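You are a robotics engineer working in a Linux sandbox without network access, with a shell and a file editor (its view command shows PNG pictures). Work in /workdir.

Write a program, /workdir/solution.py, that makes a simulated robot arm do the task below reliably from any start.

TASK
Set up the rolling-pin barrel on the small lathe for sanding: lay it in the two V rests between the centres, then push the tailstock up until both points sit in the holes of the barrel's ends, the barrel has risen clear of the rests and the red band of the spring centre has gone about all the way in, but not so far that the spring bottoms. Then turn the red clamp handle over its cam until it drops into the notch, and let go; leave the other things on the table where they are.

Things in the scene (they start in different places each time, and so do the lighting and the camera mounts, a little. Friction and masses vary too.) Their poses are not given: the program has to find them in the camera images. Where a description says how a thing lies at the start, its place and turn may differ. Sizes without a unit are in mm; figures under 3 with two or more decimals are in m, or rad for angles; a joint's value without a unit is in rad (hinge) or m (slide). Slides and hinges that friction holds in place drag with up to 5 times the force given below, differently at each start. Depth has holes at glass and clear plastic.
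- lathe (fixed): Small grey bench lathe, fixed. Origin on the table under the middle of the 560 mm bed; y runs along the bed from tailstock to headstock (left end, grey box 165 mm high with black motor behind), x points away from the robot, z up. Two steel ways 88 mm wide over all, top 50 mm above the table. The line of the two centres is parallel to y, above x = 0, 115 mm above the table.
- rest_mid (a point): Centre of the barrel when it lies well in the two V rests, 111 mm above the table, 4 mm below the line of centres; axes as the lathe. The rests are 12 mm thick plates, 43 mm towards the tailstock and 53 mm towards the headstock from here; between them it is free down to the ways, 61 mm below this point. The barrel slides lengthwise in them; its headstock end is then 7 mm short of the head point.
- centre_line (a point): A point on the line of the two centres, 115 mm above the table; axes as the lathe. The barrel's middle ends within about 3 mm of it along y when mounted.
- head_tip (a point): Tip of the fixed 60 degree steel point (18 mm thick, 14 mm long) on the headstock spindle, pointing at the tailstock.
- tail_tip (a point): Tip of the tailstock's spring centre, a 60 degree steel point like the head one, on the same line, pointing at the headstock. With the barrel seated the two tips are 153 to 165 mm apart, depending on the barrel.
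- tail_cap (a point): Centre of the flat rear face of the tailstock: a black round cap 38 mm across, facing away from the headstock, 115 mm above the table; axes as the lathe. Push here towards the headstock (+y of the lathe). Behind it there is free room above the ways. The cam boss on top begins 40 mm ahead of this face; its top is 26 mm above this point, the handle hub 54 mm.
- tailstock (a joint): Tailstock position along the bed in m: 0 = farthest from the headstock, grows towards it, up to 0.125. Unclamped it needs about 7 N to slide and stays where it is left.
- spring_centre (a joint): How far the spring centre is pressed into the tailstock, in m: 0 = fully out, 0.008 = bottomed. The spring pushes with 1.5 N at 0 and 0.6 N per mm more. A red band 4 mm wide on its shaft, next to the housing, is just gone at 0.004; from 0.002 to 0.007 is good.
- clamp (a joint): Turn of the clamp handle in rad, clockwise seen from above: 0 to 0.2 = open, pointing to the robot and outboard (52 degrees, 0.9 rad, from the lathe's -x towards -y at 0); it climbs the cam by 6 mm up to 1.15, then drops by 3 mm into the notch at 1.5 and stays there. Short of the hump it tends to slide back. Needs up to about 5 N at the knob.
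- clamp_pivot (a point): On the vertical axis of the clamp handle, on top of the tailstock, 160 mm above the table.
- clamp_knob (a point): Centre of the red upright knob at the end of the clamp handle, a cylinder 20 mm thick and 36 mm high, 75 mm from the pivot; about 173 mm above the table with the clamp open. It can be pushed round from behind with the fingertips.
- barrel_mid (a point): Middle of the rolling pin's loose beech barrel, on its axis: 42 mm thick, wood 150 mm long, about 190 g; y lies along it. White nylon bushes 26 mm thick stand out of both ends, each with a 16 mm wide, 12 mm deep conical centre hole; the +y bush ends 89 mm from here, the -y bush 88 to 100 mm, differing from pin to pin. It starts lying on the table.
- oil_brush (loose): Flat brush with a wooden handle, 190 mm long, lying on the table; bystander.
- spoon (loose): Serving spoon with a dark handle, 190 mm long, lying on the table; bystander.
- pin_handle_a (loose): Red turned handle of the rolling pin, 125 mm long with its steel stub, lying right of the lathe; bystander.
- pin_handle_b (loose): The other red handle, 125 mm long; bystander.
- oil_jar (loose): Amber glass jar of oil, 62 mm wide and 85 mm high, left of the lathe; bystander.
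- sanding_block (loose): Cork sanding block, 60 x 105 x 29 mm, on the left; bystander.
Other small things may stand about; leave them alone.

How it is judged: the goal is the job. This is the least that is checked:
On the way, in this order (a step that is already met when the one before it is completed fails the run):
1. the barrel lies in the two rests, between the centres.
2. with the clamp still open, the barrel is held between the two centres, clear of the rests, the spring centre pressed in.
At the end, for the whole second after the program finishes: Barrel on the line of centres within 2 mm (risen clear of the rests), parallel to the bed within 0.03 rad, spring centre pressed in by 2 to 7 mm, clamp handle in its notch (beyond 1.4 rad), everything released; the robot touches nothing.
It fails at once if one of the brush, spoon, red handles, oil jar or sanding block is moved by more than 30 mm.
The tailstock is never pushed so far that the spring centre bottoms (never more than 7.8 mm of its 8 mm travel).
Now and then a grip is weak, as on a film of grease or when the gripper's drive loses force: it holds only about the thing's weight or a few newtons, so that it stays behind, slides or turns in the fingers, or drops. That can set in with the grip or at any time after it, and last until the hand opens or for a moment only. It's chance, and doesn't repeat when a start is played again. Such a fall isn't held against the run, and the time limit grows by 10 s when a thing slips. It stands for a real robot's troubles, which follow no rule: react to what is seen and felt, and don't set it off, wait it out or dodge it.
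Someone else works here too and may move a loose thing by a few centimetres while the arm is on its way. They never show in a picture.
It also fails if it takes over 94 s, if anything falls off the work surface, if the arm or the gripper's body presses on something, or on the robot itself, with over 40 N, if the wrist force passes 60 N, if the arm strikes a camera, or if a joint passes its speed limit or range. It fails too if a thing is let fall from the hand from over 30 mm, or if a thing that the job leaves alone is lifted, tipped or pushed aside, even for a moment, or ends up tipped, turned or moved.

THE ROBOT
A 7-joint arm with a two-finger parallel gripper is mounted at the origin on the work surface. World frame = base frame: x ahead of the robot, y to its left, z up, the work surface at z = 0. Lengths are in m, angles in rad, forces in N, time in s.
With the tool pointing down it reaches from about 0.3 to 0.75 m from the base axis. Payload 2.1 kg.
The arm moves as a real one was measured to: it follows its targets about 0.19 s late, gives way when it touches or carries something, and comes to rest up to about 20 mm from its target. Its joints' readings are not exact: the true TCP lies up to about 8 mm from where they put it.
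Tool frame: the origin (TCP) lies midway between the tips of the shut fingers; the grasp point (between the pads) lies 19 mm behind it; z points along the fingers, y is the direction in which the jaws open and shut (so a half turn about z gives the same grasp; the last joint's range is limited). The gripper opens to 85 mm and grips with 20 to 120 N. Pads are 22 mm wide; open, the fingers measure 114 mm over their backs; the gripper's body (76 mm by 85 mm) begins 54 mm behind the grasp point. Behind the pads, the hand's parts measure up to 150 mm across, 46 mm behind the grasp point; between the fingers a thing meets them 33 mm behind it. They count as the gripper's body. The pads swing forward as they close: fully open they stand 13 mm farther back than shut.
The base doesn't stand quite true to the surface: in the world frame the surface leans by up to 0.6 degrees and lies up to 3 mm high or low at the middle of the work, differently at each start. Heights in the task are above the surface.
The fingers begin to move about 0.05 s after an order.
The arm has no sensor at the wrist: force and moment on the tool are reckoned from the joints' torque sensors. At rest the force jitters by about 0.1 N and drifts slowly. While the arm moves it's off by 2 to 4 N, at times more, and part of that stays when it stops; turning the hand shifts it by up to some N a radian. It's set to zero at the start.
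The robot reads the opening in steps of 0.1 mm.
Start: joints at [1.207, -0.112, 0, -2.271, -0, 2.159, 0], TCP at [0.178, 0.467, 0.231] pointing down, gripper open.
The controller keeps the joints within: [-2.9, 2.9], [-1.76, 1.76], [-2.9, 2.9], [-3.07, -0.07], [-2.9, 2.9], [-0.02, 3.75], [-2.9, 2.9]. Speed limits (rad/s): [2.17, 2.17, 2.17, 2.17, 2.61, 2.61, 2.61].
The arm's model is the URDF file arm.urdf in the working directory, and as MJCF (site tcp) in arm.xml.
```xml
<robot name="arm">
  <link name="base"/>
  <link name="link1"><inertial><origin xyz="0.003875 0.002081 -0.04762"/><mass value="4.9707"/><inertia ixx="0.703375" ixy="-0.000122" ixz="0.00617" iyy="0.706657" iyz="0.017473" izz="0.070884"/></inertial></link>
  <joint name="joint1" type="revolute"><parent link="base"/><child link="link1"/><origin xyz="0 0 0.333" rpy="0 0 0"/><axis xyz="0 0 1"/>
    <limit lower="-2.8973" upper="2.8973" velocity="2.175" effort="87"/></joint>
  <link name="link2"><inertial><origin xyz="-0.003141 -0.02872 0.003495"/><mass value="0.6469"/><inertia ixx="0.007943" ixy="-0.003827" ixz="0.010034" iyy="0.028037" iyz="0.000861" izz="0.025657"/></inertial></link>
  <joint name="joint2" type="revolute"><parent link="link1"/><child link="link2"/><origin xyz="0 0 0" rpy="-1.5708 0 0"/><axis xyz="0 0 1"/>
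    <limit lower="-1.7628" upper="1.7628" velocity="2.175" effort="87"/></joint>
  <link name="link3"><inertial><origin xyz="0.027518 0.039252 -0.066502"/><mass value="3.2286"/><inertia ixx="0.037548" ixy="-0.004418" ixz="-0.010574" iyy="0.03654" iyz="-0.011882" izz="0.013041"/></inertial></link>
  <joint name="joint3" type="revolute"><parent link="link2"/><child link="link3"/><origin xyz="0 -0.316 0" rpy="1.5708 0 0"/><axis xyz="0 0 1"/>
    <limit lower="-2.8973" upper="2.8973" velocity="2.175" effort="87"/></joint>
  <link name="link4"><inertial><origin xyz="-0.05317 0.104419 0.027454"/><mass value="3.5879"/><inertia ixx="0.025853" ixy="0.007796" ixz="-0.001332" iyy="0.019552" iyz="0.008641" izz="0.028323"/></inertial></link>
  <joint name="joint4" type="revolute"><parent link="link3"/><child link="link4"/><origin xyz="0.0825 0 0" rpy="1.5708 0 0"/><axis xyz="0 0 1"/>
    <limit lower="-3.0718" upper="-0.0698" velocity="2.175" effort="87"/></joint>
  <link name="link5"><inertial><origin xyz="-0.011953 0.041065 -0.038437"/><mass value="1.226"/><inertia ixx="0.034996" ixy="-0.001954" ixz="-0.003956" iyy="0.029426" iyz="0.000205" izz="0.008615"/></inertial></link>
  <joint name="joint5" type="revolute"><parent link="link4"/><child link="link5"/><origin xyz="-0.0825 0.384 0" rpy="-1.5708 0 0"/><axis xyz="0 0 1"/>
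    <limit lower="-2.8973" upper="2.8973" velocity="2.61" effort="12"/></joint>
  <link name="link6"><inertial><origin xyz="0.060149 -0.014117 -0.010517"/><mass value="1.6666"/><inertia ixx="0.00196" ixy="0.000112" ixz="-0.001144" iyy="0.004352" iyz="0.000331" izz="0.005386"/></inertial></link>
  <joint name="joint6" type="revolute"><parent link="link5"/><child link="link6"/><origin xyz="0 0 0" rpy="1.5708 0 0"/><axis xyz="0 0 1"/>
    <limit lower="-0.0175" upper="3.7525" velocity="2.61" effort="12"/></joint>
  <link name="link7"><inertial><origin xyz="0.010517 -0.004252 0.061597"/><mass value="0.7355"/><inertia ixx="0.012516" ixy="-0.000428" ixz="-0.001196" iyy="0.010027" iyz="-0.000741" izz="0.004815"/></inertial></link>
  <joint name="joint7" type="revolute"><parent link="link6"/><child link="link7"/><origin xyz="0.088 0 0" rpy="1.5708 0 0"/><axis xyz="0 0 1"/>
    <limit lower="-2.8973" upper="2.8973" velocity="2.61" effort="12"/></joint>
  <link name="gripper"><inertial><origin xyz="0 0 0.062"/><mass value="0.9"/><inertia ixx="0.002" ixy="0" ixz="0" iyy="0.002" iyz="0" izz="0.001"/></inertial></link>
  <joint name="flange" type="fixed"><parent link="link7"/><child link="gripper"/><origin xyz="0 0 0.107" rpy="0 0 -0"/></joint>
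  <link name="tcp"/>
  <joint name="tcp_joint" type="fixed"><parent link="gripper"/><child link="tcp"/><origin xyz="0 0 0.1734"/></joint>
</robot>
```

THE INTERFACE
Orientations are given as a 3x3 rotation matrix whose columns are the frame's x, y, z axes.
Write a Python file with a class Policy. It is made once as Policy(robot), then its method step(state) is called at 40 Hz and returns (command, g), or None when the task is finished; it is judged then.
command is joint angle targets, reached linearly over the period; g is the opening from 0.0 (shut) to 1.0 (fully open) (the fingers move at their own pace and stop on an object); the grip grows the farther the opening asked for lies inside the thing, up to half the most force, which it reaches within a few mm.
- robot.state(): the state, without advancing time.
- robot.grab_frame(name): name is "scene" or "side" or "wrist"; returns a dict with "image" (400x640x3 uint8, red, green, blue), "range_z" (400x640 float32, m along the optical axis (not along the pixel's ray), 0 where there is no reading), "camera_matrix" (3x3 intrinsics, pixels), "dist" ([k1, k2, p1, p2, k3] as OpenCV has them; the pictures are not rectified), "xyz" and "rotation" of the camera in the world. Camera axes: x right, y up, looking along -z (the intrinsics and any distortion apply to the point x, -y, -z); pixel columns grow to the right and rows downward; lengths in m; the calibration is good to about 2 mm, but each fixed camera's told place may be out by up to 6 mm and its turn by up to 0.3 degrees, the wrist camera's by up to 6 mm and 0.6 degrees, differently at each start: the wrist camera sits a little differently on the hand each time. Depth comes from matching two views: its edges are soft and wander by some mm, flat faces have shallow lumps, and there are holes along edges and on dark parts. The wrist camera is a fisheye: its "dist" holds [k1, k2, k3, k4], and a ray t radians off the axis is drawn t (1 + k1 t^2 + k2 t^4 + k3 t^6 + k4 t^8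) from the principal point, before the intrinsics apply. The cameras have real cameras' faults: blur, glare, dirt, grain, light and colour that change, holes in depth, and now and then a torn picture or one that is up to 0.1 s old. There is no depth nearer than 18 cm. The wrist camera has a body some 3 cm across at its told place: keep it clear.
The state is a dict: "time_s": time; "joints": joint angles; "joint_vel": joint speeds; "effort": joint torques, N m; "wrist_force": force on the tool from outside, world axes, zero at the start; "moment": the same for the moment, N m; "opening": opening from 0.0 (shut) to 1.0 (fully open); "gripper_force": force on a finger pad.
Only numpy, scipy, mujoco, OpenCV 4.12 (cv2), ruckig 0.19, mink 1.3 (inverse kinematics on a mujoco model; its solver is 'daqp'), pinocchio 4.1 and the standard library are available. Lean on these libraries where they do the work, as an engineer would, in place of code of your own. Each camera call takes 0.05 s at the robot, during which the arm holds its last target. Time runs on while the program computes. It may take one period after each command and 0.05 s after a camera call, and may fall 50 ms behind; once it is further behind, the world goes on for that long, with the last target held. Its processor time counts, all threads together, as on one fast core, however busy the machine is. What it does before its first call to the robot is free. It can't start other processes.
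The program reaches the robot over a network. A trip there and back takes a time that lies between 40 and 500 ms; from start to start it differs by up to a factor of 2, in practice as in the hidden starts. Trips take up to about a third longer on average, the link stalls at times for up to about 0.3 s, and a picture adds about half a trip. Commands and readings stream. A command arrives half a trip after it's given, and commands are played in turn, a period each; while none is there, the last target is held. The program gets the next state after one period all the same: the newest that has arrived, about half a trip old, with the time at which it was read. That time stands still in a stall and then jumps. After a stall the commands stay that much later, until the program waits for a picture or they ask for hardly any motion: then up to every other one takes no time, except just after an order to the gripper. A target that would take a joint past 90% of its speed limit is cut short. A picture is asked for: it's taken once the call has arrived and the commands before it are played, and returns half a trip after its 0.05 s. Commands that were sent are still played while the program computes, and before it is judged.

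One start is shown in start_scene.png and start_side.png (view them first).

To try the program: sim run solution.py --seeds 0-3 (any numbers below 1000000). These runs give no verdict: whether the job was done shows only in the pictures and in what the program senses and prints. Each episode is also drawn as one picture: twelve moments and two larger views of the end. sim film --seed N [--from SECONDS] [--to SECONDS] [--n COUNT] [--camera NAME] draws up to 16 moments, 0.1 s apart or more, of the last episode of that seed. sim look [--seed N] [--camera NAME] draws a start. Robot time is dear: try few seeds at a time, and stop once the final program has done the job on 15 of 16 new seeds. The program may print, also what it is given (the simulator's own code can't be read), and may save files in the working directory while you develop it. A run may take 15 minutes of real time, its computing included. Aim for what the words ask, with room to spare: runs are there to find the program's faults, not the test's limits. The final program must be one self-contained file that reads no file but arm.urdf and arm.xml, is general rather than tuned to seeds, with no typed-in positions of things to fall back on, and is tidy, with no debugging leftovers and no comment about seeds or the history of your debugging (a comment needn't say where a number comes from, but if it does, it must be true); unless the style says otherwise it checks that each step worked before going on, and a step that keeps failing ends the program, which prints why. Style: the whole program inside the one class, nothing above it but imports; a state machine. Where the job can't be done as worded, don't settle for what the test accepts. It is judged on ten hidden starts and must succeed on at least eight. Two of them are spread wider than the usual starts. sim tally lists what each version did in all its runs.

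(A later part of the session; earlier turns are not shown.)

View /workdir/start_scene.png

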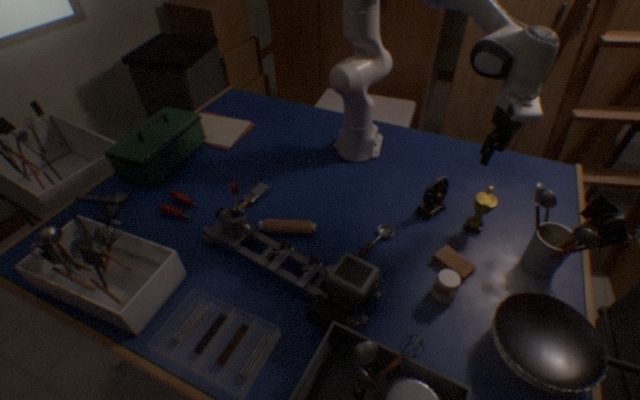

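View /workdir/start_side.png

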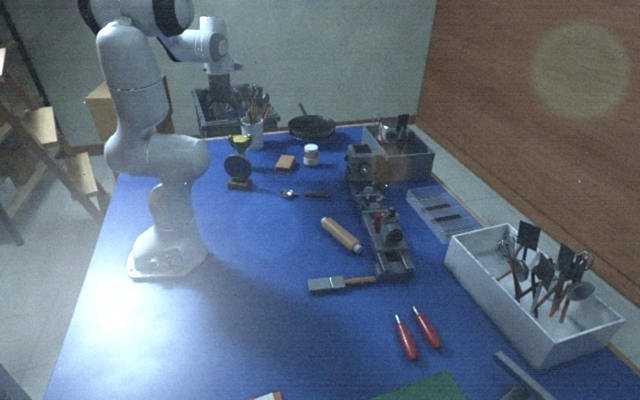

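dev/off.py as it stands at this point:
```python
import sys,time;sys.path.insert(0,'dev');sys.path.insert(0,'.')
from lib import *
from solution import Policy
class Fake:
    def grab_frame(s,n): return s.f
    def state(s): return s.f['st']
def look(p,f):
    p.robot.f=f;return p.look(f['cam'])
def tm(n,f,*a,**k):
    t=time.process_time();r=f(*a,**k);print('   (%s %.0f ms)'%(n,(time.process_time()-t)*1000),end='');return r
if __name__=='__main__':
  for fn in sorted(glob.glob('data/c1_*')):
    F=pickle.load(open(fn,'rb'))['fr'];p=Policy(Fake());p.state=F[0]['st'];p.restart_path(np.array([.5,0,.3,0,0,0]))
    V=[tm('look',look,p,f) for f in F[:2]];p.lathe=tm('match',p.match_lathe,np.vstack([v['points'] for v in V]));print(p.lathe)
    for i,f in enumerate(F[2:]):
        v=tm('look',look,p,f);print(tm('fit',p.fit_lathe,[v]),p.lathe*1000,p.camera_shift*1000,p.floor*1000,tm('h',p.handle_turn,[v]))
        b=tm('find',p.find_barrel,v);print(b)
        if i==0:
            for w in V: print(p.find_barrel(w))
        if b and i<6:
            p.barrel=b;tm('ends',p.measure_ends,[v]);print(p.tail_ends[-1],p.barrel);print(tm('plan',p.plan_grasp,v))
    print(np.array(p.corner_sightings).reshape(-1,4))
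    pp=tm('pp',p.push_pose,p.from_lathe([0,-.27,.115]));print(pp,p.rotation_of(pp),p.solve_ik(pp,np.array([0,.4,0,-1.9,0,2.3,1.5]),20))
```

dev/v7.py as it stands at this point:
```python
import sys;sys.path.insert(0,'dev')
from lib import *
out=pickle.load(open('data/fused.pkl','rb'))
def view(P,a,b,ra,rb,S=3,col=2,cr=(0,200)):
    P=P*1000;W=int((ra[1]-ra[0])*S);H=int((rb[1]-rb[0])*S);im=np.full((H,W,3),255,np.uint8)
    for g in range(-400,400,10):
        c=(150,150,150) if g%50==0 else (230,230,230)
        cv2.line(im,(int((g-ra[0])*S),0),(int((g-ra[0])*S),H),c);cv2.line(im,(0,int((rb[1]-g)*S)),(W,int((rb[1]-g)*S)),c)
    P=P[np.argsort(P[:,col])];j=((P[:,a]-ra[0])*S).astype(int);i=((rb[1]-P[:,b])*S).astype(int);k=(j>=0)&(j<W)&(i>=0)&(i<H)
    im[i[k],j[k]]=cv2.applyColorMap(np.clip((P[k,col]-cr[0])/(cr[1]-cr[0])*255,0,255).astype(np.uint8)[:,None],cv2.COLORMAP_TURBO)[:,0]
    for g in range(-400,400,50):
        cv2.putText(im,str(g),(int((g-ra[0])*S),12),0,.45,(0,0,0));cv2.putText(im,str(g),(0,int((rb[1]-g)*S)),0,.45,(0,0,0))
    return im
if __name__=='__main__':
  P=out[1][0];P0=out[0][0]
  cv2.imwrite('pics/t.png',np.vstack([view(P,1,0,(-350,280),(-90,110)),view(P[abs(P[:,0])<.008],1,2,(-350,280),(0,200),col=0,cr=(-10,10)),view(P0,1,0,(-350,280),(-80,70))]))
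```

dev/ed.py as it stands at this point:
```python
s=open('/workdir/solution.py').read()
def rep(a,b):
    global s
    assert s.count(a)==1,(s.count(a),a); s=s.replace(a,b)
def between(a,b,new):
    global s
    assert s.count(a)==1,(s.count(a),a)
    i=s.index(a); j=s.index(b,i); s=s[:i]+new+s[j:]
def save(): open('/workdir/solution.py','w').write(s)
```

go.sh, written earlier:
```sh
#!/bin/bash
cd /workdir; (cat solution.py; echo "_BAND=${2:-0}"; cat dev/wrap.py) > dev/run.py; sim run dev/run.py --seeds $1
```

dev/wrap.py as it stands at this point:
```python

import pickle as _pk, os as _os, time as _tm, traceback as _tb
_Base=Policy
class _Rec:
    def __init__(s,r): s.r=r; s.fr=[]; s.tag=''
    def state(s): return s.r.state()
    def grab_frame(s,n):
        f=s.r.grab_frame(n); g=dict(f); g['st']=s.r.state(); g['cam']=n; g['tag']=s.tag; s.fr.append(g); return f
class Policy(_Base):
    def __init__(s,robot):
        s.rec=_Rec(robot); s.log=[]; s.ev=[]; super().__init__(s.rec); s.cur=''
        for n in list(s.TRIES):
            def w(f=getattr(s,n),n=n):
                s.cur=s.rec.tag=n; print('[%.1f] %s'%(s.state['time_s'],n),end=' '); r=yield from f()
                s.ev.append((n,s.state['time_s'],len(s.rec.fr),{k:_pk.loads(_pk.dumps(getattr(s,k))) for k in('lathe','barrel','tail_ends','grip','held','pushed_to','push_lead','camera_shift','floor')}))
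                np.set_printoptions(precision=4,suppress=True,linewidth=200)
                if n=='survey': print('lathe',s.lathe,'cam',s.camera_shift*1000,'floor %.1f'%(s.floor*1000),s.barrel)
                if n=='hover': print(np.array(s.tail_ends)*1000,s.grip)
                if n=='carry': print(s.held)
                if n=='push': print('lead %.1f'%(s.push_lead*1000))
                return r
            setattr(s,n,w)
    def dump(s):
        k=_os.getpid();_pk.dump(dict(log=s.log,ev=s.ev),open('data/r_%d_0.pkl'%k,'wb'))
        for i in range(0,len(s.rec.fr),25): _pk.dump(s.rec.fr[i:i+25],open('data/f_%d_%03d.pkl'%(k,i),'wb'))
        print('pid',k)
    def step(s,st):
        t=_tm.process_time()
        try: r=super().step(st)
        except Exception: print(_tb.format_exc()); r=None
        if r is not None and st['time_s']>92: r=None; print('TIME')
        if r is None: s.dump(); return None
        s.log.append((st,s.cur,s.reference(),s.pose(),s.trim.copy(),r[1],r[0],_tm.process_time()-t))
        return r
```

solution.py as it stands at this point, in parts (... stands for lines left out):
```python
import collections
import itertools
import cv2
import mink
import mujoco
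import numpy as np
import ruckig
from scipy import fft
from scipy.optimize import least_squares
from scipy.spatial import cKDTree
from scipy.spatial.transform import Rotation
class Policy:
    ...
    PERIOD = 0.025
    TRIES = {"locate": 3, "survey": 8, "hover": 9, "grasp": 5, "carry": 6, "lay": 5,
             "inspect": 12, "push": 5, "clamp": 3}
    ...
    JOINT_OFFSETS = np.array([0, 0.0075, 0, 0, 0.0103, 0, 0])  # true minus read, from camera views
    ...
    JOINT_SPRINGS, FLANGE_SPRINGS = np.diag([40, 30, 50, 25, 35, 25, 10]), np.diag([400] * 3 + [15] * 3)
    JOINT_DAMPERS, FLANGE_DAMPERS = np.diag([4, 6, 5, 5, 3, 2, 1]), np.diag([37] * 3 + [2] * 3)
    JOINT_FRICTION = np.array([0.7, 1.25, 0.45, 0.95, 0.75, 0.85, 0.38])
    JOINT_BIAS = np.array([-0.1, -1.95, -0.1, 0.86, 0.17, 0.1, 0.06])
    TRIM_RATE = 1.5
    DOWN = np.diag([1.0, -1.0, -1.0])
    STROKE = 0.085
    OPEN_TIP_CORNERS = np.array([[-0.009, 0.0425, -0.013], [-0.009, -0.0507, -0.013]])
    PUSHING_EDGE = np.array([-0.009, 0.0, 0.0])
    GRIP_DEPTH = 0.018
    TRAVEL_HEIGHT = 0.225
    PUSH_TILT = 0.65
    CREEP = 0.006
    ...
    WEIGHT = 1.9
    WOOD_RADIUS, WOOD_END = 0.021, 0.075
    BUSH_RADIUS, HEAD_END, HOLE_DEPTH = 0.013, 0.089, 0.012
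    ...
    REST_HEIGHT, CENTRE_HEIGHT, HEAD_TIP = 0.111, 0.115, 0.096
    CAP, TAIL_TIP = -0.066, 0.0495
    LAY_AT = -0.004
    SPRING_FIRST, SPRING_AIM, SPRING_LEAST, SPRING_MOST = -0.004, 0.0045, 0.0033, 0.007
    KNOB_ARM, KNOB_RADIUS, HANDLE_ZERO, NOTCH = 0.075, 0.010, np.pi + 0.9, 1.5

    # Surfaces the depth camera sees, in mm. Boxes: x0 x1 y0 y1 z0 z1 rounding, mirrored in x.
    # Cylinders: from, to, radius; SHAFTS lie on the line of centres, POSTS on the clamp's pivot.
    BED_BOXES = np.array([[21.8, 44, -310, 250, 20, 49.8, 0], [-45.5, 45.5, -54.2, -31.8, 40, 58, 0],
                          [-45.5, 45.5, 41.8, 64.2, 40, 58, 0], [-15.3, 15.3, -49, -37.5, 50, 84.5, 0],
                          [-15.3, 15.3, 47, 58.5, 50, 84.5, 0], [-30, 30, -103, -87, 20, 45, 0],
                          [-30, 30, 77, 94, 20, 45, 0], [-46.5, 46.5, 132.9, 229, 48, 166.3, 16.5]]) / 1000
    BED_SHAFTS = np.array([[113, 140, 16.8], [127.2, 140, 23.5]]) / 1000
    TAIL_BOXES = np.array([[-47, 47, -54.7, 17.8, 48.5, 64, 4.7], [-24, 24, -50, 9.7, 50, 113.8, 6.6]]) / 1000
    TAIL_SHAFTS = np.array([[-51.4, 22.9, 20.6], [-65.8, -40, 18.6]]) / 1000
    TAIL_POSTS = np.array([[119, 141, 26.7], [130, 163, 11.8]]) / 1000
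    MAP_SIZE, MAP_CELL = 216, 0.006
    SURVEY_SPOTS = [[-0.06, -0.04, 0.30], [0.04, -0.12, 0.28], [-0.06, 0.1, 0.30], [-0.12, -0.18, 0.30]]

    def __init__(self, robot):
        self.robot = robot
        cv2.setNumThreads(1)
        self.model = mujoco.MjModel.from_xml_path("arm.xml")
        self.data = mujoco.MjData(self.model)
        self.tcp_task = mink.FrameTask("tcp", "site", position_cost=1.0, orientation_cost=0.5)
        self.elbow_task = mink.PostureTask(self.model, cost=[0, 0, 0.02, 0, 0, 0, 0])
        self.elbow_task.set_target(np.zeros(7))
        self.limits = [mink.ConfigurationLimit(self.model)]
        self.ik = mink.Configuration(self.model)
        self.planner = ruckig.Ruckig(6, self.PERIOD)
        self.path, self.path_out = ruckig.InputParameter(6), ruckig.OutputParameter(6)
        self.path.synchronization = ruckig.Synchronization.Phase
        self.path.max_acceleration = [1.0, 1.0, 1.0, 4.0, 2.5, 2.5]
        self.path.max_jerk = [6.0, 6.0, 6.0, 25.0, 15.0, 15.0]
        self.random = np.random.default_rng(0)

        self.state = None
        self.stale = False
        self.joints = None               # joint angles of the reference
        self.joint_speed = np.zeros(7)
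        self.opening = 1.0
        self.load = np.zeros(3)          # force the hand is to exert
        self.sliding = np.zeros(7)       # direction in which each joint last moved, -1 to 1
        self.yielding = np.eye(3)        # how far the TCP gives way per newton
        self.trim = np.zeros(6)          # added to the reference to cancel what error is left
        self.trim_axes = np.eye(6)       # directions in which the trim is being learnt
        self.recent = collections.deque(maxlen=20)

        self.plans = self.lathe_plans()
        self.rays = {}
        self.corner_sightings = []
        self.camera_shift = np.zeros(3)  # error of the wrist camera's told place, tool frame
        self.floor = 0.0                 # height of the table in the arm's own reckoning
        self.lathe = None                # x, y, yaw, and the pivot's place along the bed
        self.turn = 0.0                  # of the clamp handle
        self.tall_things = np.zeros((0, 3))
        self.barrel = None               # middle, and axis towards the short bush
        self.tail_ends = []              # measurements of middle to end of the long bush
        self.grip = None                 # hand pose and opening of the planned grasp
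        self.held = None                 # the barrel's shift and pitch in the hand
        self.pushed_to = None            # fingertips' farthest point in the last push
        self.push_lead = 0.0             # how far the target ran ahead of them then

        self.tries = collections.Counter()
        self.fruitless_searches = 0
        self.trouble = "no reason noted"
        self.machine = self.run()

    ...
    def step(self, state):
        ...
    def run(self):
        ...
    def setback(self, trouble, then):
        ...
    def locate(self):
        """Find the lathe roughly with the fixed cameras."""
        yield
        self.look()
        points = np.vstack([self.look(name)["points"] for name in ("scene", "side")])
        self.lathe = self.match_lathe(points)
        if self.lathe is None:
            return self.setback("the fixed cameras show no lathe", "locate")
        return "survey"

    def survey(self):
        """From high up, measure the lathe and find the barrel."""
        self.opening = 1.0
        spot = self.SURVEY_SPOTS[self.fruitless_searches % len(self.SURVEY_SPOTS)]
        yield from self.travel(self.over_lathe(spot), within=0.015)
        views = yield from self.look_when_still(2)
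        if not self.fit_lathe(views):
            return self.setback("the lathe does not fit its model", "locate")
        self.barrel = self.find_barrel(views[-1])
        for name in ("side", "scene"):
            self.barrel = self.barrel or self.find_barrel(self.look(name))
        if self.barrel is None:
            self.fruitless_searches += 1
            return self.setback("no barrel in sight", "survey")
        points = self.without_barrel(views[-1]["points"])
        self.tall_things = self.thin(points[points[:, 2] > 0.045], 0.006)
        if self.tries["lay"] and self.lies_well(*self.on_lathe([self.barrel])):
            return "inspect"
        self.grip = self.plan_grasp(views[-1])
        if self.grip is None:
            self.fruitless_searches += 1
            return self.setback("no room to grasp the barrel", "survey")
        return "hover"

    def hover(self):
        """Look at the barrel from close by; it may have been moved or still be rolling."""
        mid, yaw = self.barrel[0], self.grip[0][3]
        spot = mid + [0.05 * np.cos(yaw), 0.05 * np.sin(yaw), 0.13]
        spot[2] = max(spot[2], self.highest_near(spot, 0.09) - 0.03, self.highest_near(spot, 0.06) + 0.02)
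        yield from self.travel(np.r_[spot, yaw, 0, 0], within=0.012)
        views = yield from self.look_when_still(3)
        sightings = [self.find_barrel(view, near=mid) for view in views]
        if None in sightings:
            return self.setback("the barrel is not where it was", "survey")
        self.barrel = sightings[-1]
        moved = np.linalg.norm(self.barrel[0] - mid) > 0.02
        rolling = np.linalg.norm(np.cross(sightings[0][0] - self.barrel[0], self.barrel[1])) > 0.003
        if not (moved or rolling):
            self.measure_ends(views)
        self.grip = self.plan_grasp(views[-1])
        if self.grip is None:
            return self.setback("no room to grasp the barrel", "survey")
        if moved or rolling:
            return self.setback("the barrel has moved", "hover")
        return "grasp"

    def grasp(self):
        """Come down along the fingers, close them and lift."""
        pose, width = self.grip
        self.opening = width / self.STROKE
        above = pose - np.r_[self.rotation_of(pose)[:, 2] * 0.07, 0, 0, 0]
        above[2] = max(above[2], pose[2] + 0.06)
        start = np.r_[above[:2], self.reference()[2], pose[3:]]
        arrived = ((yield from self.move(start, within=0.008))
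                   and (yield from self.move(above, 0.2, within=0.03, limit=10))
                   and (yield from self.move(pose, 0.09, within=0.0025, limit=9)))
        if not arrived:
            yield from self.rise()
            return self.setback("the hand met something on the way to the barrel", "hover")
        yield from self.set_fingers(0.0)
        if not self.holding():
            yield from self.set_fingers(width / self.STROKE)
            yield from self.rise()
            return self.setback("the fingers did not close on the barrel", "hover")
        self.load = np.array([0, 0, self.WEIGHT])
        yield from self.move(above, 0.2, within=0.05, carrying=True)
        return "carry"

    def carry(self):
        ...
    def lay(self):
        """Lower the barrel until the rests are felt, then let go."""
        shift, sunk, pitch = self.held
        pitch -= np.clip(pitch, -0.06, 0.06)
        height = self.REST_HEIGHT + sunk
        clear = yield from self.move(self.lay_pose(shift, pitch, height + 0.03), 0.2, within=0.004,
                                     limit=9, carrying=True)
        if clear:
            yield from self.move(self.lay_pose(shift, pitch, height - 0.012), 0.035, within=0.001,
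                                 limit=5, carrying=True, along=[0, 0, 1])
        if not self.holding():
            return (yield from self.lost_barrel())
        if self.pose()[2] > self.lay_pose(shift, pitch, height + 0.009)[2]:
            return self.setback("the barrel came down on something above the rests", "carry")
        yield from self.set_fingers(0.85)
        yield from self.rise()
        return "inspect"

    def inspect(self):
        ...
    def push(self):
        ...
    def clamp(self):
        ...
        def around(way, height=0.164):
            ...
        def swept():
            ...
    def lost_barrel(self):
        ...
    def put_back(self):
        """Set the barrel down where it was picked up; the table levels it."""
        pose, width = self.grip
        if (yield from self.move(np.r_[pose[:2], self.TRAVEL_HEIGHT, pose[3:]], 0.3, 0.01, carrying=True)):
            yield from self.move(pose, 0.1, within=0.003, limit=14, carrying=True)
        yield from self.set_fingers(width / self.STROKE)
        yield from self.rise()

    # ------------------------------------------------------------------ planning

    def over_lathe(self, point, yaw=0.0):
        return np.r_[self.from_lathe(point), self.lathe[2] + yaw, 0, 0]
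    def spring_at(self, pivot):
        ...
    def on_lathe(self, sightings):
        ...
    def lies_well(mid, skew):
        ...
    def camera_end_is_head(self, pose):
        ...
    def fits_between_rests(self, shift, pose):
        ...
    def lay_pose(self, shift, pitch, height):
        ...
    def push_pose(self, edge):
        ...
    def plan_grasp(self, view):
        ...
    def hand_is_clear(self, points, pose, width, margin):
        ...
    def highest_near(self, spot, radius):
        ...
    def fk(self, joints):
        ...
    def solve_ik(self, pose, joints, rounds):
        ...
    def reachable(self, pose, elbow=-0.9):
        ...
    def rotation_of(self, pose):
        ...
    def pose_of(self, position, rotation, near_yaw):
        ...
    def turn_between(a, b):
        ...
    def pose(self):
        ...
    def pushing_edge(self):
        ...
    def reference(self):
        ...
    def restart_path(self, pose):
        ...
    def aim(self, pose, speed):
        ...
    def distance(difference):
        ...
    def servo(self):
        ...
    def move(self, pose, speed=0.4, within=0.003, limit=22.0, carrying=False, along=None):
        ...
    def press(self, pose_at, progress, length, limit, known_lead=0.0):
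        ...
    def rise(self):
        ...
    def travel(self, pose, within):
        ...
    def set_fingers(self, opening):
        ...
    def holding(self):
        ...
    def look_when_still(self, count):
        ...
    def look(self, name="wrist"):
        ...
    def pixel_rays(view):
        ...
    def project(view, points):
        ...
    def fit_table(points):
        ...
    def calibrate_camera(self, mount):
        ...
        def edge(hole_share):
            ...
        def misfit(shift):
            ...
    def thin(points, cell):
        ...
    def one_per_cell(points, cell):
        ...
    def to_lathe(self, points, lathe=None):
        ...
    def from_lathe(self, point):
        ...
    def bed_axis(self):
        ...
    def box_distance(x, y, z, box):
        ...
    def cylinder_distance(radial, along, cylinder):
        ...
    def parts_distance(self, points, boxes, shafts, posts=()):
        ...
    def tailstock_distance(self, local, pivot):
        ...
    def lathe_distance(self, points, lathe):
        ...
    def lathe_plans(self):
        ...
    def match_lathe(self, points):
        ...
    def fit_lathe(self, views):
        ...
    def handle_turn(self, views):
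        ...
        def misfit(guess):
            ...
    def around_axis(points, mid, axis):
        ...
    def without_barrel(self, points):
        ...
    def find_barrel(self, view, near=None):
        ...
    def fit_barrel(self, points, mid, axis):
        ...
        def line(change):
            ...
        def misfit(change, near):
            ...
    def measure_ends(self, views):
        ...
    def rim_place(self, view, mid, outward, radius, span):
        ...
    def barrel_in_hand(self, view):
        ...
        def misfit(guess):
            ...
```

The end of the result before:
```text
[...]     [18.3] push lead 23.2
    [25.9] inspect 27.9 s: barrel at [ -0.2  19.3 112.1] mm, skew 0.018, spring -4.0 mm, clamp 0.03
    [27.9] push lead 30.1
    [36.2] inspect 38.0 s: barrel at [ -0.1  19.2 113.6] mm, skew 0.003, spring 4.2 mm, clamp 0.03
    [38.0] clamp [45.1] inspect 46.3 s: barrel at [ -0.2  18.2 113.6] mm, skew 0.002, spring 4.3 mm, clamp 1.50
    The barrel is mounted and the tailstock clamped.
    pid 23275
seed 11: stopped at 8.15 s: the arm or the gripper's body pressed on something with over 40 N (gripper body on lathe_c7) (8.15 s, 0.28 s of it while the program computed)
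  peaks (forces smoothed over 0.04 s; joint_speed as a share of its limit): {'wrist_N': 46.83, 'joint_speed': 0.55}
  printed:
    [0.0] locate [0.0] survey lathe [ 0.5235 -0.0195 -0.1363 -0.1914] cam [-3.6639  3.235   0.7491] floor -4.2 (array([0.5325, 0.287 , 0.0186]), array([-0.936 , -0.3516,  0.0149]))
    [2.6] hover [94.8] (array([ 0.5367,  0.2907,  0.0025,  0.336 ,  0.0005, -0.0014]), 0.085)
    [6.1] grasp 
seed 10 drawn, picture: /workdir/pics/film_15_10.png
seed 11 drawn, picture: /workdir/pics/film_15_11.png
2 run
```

```bash
cd /workdir; sim film --seed 11 --from 5.5 --to 8.1 --n 4 --camera wrist; sim look --seed 11 --camera scene; ls -t pics | head -3; ls data
```

View /workdir/pics/film_15_11.png

```text
picture: /workdir/pics/part_1_11.png
picture: /workdir/pics/look_14.png
look_14.png
part_1_11.png
film_15_11.png
c0_0_1261.pkl
c0_1_1262.pkl
c1_2843.pkl
c1_2845.pkl
f_14807_000.pkl
f_14808_000.pkl
f_14810_000.pkl
f_19915_000.pkl
f_19916_000.pkl
f_23275_000.pkl
fused.pkl
r_14807_0.pkl
r_14808_0.pkl
r_14810_0.pkl
r_19915_0.pkl
r_19916_0.pkl
r_23275_0.pkl
r_5822_508.pkl
r_5823_864.pkl
r_9895_508.pkl
res.pkl
```

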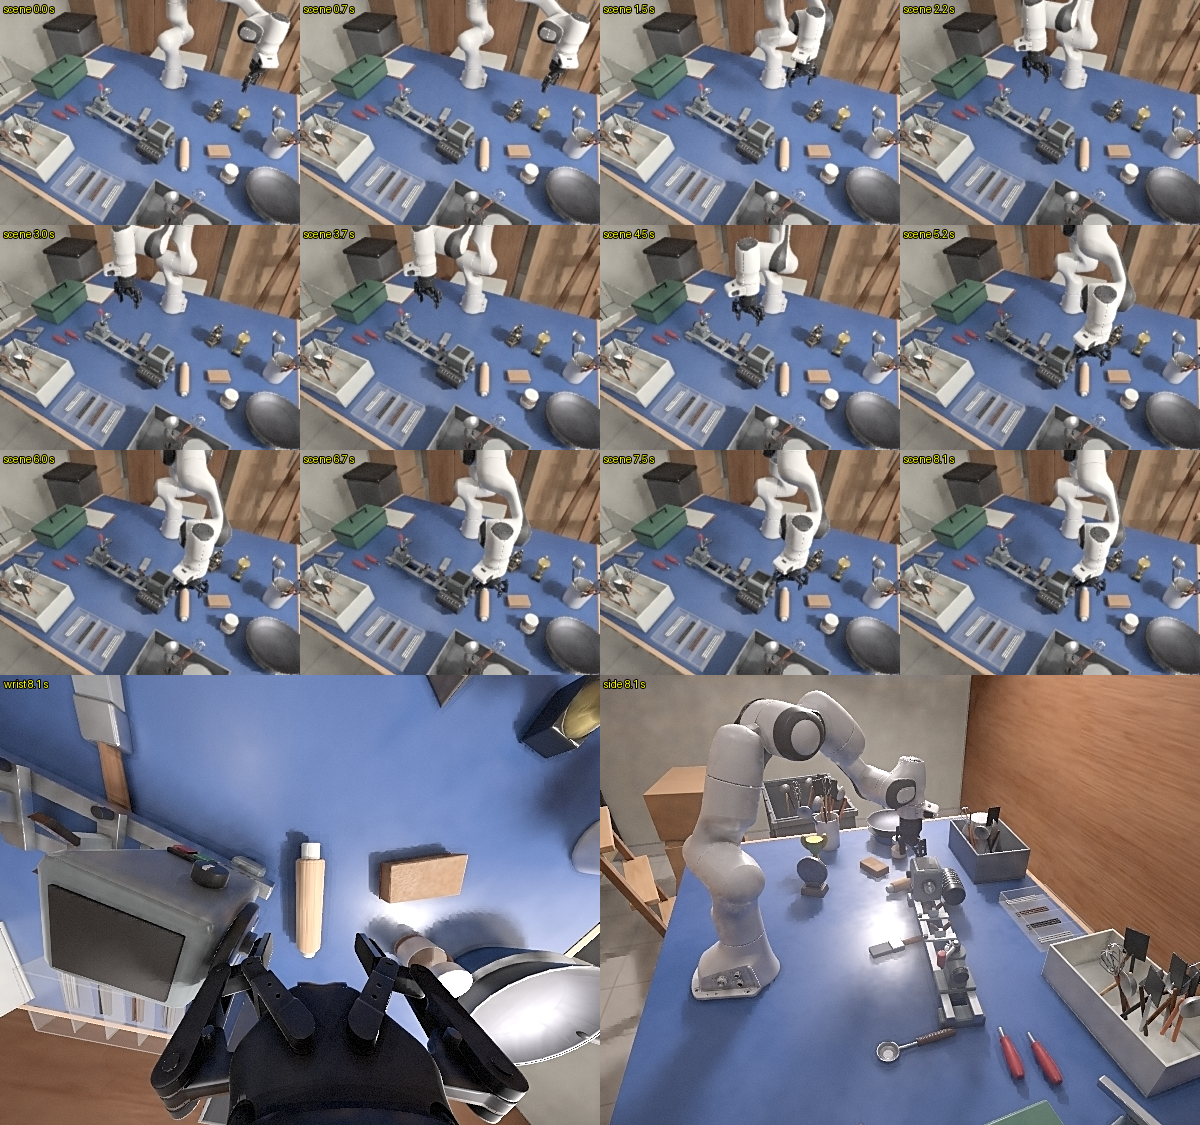

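```bash
cd /workdir; export OMP_NUM_THREADS=1; cat > dev/wheel.py <<'E'
import sys;sys.path.insert(0,'dev')
from off import *
from v7 import view
A=[];B=[]
for pid in '14807 14808 14810 19915 19916 23275 9895 5823'.split():
    D=load(pid);p=Policy(Fake());p.tries['grasp']=1
    for f in D['fr']:
        if f['cam']=='scene' or (pid=='14807' and f['tag']=='hover'):
            p.lathe=D['ev'][1][3]['lathe'].copy();v=look(p,f);ok=p.fit_lathe([v]) or p.fit_lathe([v]);P=p.to_lathe(v['grid'][v['smooth']]);print(pid,ok,f['cam'])
            (A if f['cam']=='scene' else B).append(P[(P[:,2]>.03)&(abs(P[:,0]-.03)<.11)&(P[:,1]>.1)&(P[:,1]<.3)])
A=np.vstack(A);B=np.vstack(B)
cv2.imwrite('pics/t.png',np.vstack([np.hstack([view(P,1,0,(100,300),(-80,140),S=3),view(P[abs(P[:,0])<.05],1,2,(100,300),(0,220),S=3,col=0,cr=(-50,50)),view(P[P[:,1]>.234],0,2,(-80,140),(0,220),S=3,col=1,cr=(230,280))]) for P in (A,B)]))
E
python dev/wheel.py
```

View /workdir/pics/t.png

```text
14807 True scene
14807 False wrist
14807 False wrist
14807 False wrist
14807 False wrist
14807 False wrist
14807 False wrist
14808 True scene
14810 True scene
19915 True scene
19916 True scene
23275 True scene
9895 True scene
5823 True scene
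```

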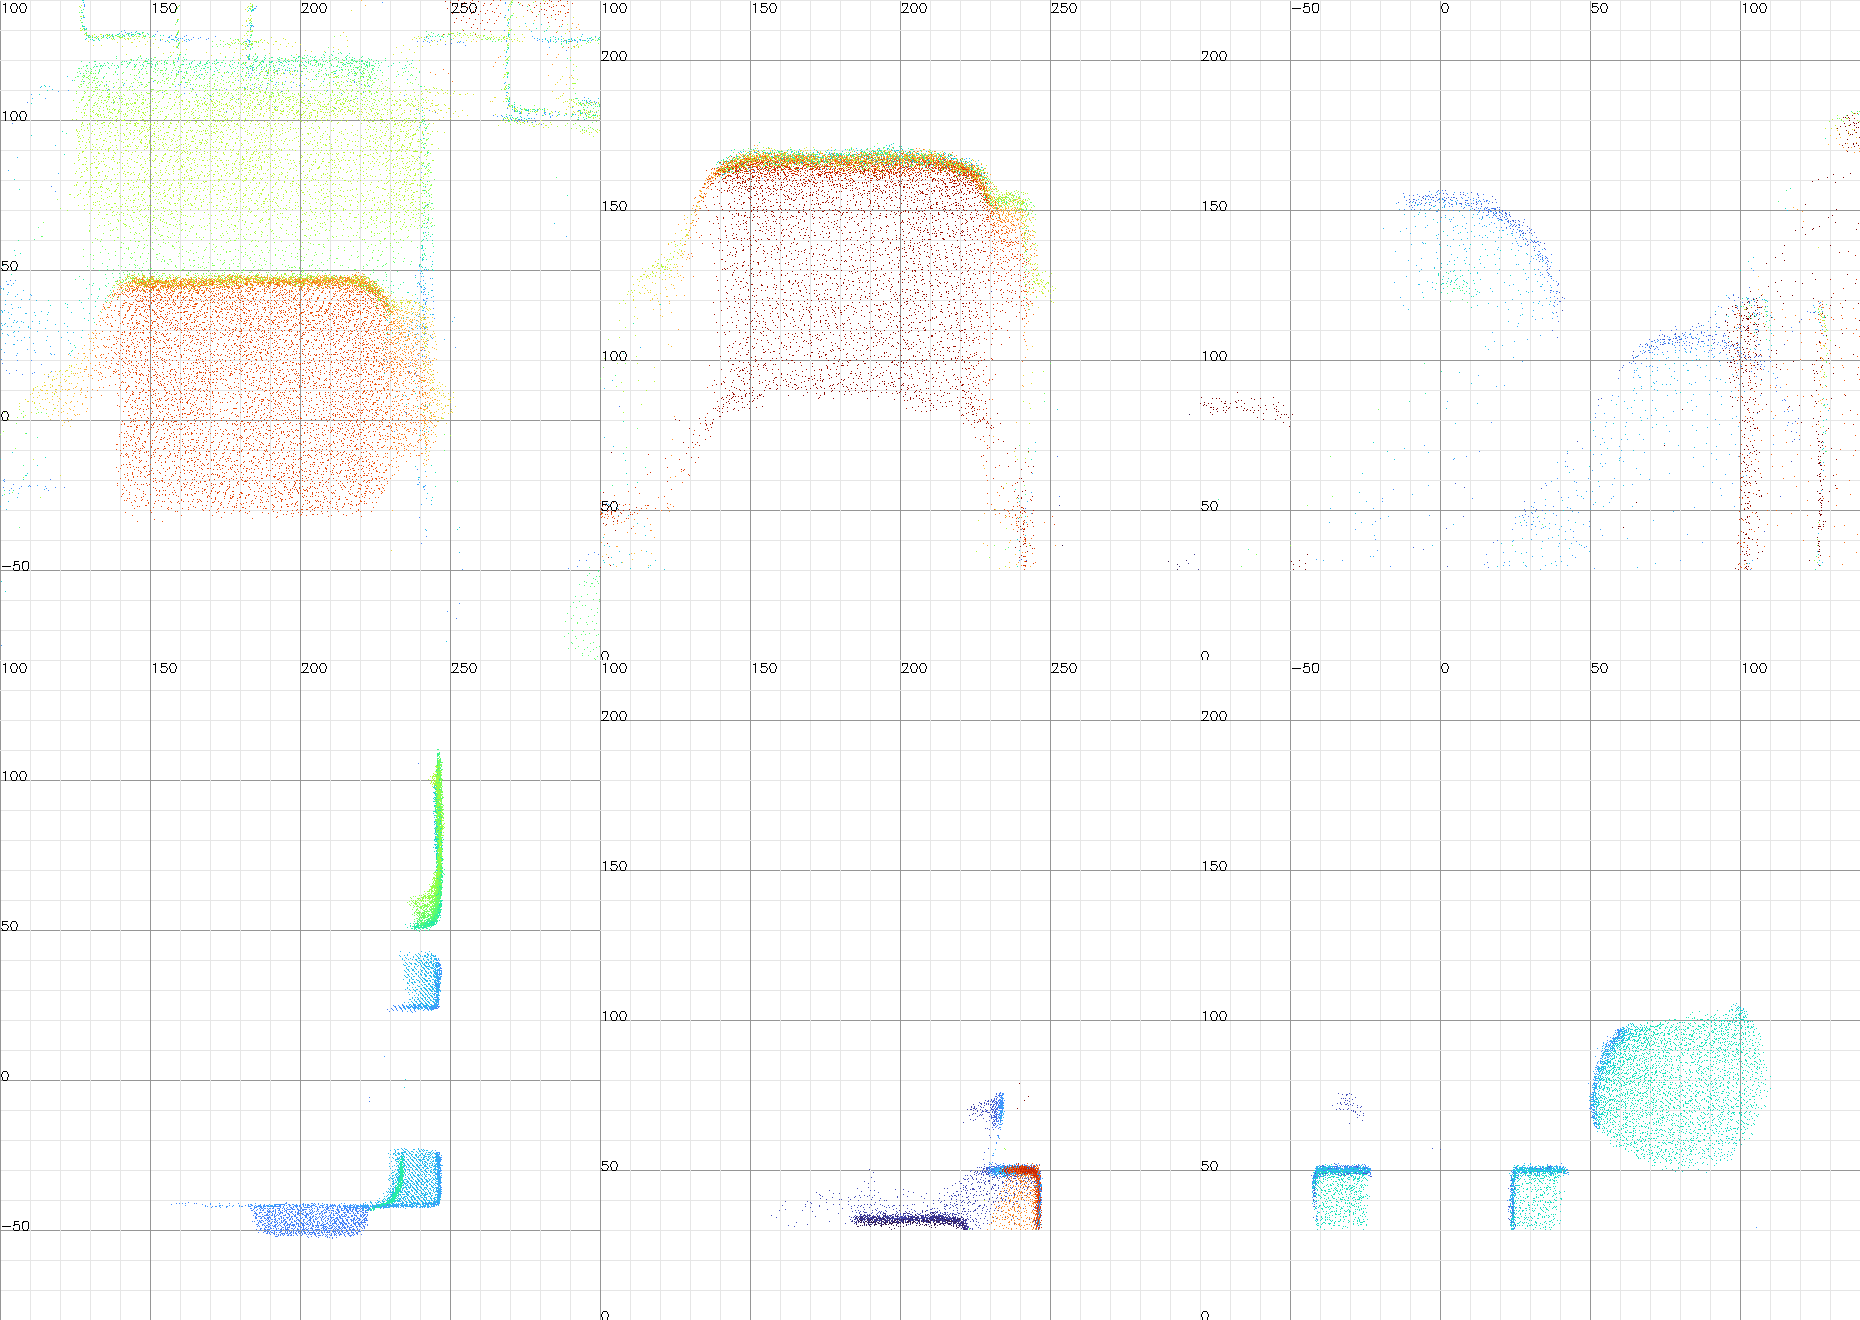

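```bash
cd /workdir; export OMP_NUM_THREADS=1; python - <<'E'
import sys;sys.path.insert(0,'dev')
from ed import *
rep("132.9, 229, 48","132.9, 233, 48")
rep("[127.2, 140, 23.5]]) / 1000","[127.2, 140, 23.5], [230, 246, 40], [230, 252, 12]]) / 1000")
rep("""        self.plans = self.lathe_plans()
""","""        self.plans = self.lathe_plans()
        lattice = np.mgrid[-0.05:0.05:0.004, -0.31:0.26:0.004, 0.03:0.17:0.004].reshape(3, -1).T
        self.bed_surface = lattice[abs(self.parts_distance(lattice, self.BED_BOXES, self.BED_SHAFTS)) < 0.002]
""")
rep("""        self.tall_things = np.zeros((0, 3))
""","""        self.clutter = None              # points of tall things away from the lathe
        self.tall_things = np.zeros((0, 3))
""")
rep("""            return self.setback("the fixed cameras show no lathe", "locate")
""","""            return self.setback("the fixed cameras show no lathe", "locate")
        points = self.thin(points[abs(points[:, 2] - 0.13) < 0.07], 0.008)
        x, y, _ = self.to_lathe(points).T
        self.clutter = points[(abs(x) > 0.09) | (abs(y + 0.03) > 0.31)]
""")
rep("""        self.tall_things = self.thin(points[points[:, 2] > 0.045], 0.006)
""","""        self.tall_things = np.vstack([self.thin(points[points[:, 2] > 0.045], 0.006),
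                                      self.from_lathe(self.bed_surface), self.without_barrel(self.clutter)])
""")
rep("""        spot[2] = max(spot[2], self.highest_near(spot, 0.09) - 0.03, self.highest_near(spot, 0.06) + 0.02)
""","""        for place in (spot, mid):
            spot[2] = max(spot[2], self.highest_near(place, 0.09) - 0.025, self.highest_near(place, 0.07) + 0.015)
""")
between("        above = pose - np.r_[self.rotation_of(pose)[:, 2] * 0.07","        kept = (",'''        arrived = ((yield from self.move(self.approach(self.reference()[2]), 0.2, within=0.005))
                   and (yield from self.move(self.approach(pose[2] + 0.04), 0.12, within=0.03, limit=8))
                   and (yield from self.move(pose, 0.08, within=0.0025, limit=8)))
        if not arrived:
            yield from self.withdraw()
            return self.setback("the hand met something on the way to the barrel", "hover")
        yield from self.set_fingers(0.0)
        if not self.holding():
            yield from self.set_fingers(width / self.STROKE)
            yield from self.withdraw()
            return self.setback("the fingers did not close on the barrel", "hover")
        self.load = np.array([0, 0, self.WEIGHT])
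        return "carry"

    def carry(self):
        """Take the barrel over the rests and see how it sits in the hand."""
        lifted = self.held is not None and self.tries["lay"] == self.tries["grasp"]
''')
rep('''        lifted = self.held is not None and self.tries["lay"] == self.tries["grasp"]
''','')
rep('''        self.load = np.array([0, 0, self.WEIGHT])
        return "carry"
''','''        self.load = np.array([0, 0, self.WEIGHT])
        yield from self.move(self.approach(self.TRAVEL_HEIGHT), 0.25, within=0.02, carrying=True)
        return "carry"
''')
between("        kept = (","        if kept:",'''        kept = yield from self.move(self.lay_pose(0, 0, self.TRAVEL_HEIGHT + self.GRIP_DEPTH), 0.3,
                                    within=0.008, carrying=True)
''')
rep("""        yield from self.move(self.approach(self.TRAVEL_HEIGHT), 0.25, within=0.02, carrying=True)
        return "carry\"""","""        if (yield from self.move(self.approach(self.TRAVEL_HEIGHT), 0.25, within=0.015, carrying=True)):
            return "carry"
        if self.holding():
            yield from self.set_down()
            return self.setback("the barrel caught on something as it was lifted", "hover")
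        self.opening, self.load = width / self.STROKE, np.zeros(3)
        yield from self.withdraw()
        return self.setback("the barrel slipped out as it was lifted", "hover")""")
rep('"""Come down along the fingers, close them and lift."""','"""Come down along the fingers, close them and lift the same way."""')
between("    def put_back(","    # ------------------------------------------------------------------ planning",'''    def set_down(self):
        """Set the barrel down where it was picked up; the table levels it."""
        pose, width = self.grip
        yield from self.move(pose, 0.1, within=0.003, limit=12, carrying=True)
        yield from self.set_fingers(width / self.STROKE)
        yield from self.withdraw()

    def withdraw(self):
        yield from self.move(self.approach(self.TRAVEL_HEIGHT), 0.25, within=0.04)

''')
rep("""            yield from self.put_back()
""","""            if not (yield from self.move(self.approach(self.TRAVEL_HEIGHT), 0.3, within=0.008, carrying=True)):
                return (yield from self.lost_barrel())
            yield from self.set_down()
""")
rep("""    def spring_at(""","""    def approach(self, height):
        \"\"\"Where the hand passes `height` on its straight way to the planned grasp.\"\"\"
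        pose = self.grip[0]
        along = self.rotation_of(pose)[:, 2]
        return pose + np.r_[along * (height - pose[2]) / along[2], 0, 0, 0]

    def spring_at(""")
rep("(0, 0.15, -0.15, 0.3, -0.3)","(0, 0.15, -0.15, 0.3, -0.3, 0.45, -0.45)")
rep("""            return self.setback("the barrel came down on something above the rests", "carry")
""","""            yield from self.rise()
            return self.setback("the barrel came down on something above the rests", "carry")
""")
save()
w=open('dev/wrap.py').read()
w=w.replace("                return r\n            setattr","                if n in('hover','carry'): s.dump(0)\n                return r\n            setattr")
w=w.replace("def dump(s):","def dump(s,v=1):").replace("        print('pid',k)","        if v or len(s.ev)==3: print('pid',k)")
open('dev/wrap.py','w').write(w)
E
dev/go.sh 11-14
```

```text
seed 11: ran (50.51 s, 1.51 s of it while the program computed)
  peaks (forces smoothed over 0.04 s; joint_speed as a share of its limit): {'wrist_N': 15.89, 'joint_speed': 0.62}
  printed:
    [0.0] locate [0.0] survey lathe [ 0.5235 -0.0192 -0.136  -0.1916] cam [-3.6715  3.2199  0.7534] floor -4.2 (array([0.5315, 0.2878, 0.0191]), array([0.952 , 0.3062, 0.0015]))
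    [2.8] hover [94.8] (array([ 0.5607,  0.2953,  0.0091,  0.3346, -0.2829, -0.0999]), 0.085)
    pid 26461
    [6.0] grasp [11.3] carry [-0.0253  0.0073  0.1132]
    [13.4] lay [17.3] inspect 19.1 s: barrel at [  0.3  -5.  110.4] mm, skew 0.003, spring -78.8 mm, clamp 0.03
    [19.1] push lead 37.5
    [27.0] inspect 28.9 s: barrel at [  0.1  18.6 114. ] mm, skew 0.004, spring -1.3 mm, clamp 0.02
    [28.9] push lead 42.9
    [37.6] inspect 39.5 s: barrel at [  0.2  18.3 114.4] mm, skew 0.004, spring 4.1 mm, clamp 0.02
    [39.5] clamp [47.2] inspect 48.4 s: barrel at [  0.3  18.4 114.4] mm, skew 0.001, spring 4.2 mm, clamp 1.50
    The barrel is mounted and the tailstock clamped.
    pid 26461
seed 12: ran (48.06 s, 1.11 s of it while the program computed)
  peaks (forces smoothed over 0.04 s; joint_speed as a share of its limit): {'wrist_N': 16.07, 'joint_speed': 0.61}
  printed:
    [0.0] locate [0.0] survey lathe [ 0.5658  0.1684 -0.0954 -0.1996] cam [2.4811 0.8614 4.4185] floor -0.7 (array([ 0.4149, -0.0733,  0.0207]), array([-0.1248,  0.9922, -0.0003]))
    [2.3] hover [96.8] (array([ 0.4172, -0.0765,  0.0058, -1.4411,  0.0202, -0.1486]), 0.085)
    pid 26456
    [5.1] grasp [10.6] carry [0.0019 0.0013 0.0453]
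    [12.2] lay [15.4] inspect 17.2 s: barrel at [  0.1  -3.  110.9] mm, skew 0.002, spring -84.5 mm, clamp 0.03
    [17.2] push lead 33.8
    [25.0] inspect 26.8 s: barrel at [  0.1  18.3 113.8] mm, skew 0.013, spring -3.8 mm, clamp 0.02
    [26.8] push lead 42.0
    [35.6] inspect 37.7 s: barrel at [  0.1  18.2 114.9] mm, skew 0.003, spring 4.5 mm, clamp 0.02
    [37.7] clamp [45.0] inspect 46.1 s: barrel at [  0.2  17.5 114.9] mm, skew 0.000, spring 4.2 mm, clamp 1.50
    The barrel is mounted and the tailstock clamped.
    pid 26456
seed 13: ran (49.17 s, 1.23 s of it while the program computed)
  peaks (forces smoothed over 0.04 s; joint_speed as a share of its limit): {'wrist_N': 15.77, 'joint_speed': 0.62}; upsets: ['barrel was moved 32 mm at 3.3 s']
  printed:
    [0.0] locate [0.0] survey lathe [ 0.6386  0.1218 -0.0683 -0.1883] cam [0.6004 4.6731 4.0333] floor -1.2 (array([0.4874, 0.0242, 0.0205]), array([-0.6595, -0.7517,  0.0023]))
    [2.3] hover 4.0 s: the barrel has moved
    [] (array([ 0.4691, -0.0014,  0.0026,  0.8484, -0.0016,  0.0015]), 0.085)
    pid 26459
    [4.0] hover [96.] (array([ 0.4691, -0.0013,  0.0026,  0.8473, -0.0003,  0.0003]), 0.085)
    [5.2] grasp [10.3] carry [-0.0015 -0.0009  0.0256]
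    [12.7] lay [16.6] inspect 18.5 s: barrel at [  0.2  -4.6 110.5] mm, skew 0.003, spring -73.9 mm, clamp 0.01
    [18.5] push lead 41.3
    [26.7] inspect 28.7 s: barrel at [  0.2  18.2 114.4] mm, skew 0.003, spring 0.0 mm, clamp 0.01
    [28.7] push lead 43.2
    [37.0] inspect 38.8 s: barrel at [  0.2  18.2 114.5] mm, skew 0.002, spring 4.1 mm, clamp 0.01
    [38.8] clamp [46.2] inspect 47.3 s: barrel at [  0.1  18.6 114.4] mm, skew 0.002, spring 4.2 mm, clamp 1.50
    The barrel is mounted and the tailstock clamped.
    pid 26459
seed 14: ran (46.09 s, 1.38 s of it while the program computed)
  peaks (forces smoothed over 0.04 s; joint_speed as a share of its limit): {'wrist_N': 15.91, 'joint_speed': 0.63}
  printed:
    [0.0] locate [0.0] survey lathe [ 0.6104 -0.0248  0.1114 -0.1767] cam [-2.0879  2.908   2.1855] floor 0.9 (array([ 0.3765, -0.1942,  0.0206]), array([-0.9691,  0.2465, -0.0034]))
    [2.6] hover [95.8] (array([ 0.3761, -0.1941,  0.0025, -0.2499,  0.0003,  0.0011]), 0.085)
    pid 26460
    [4.1] grasp [9.1] carry [-0.     -0.001   0.0598]
    [10.8] lay [13.8] inspect 15.6 s: barrel at [  0.3  -3.4 110.3] mm, skew 0.001, spring -62.8 mm, clamp 0.07
    [15.6] push lead 40.8
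    [23.4] inspect 25.4 s: barrel at [  0.2  18.5 114.2] mm, skew 0.002, spring -0.1 mm, clamp 0.07
    [25.4] push lead 46.2
    [34.2] inspect 36.1 s: barrel at [  0.1  18.6 114.3] mm, skew 0.001, spring 4.1 mm, clamp 0.07
    [36.1] clamp [42.9] inspect 44.0 s: barrel at [  0.   18.4 114.2] mm, skew 0.003, spring 4.2 mm, clamp 1.50
    The barrel is mounted and the tailstock clamped.
    pid 26460
seed 11 drawn, picture: /workdir/pics/film_19_11.png
seed 12 drawn, picture: /workdir/pics/film_19_12.png
seed 13 drawn, picture: /workdir/pics/film_19_13.png
seed 14 drawn, picture: /workdir/pics/film_19_14.png
4 run
```

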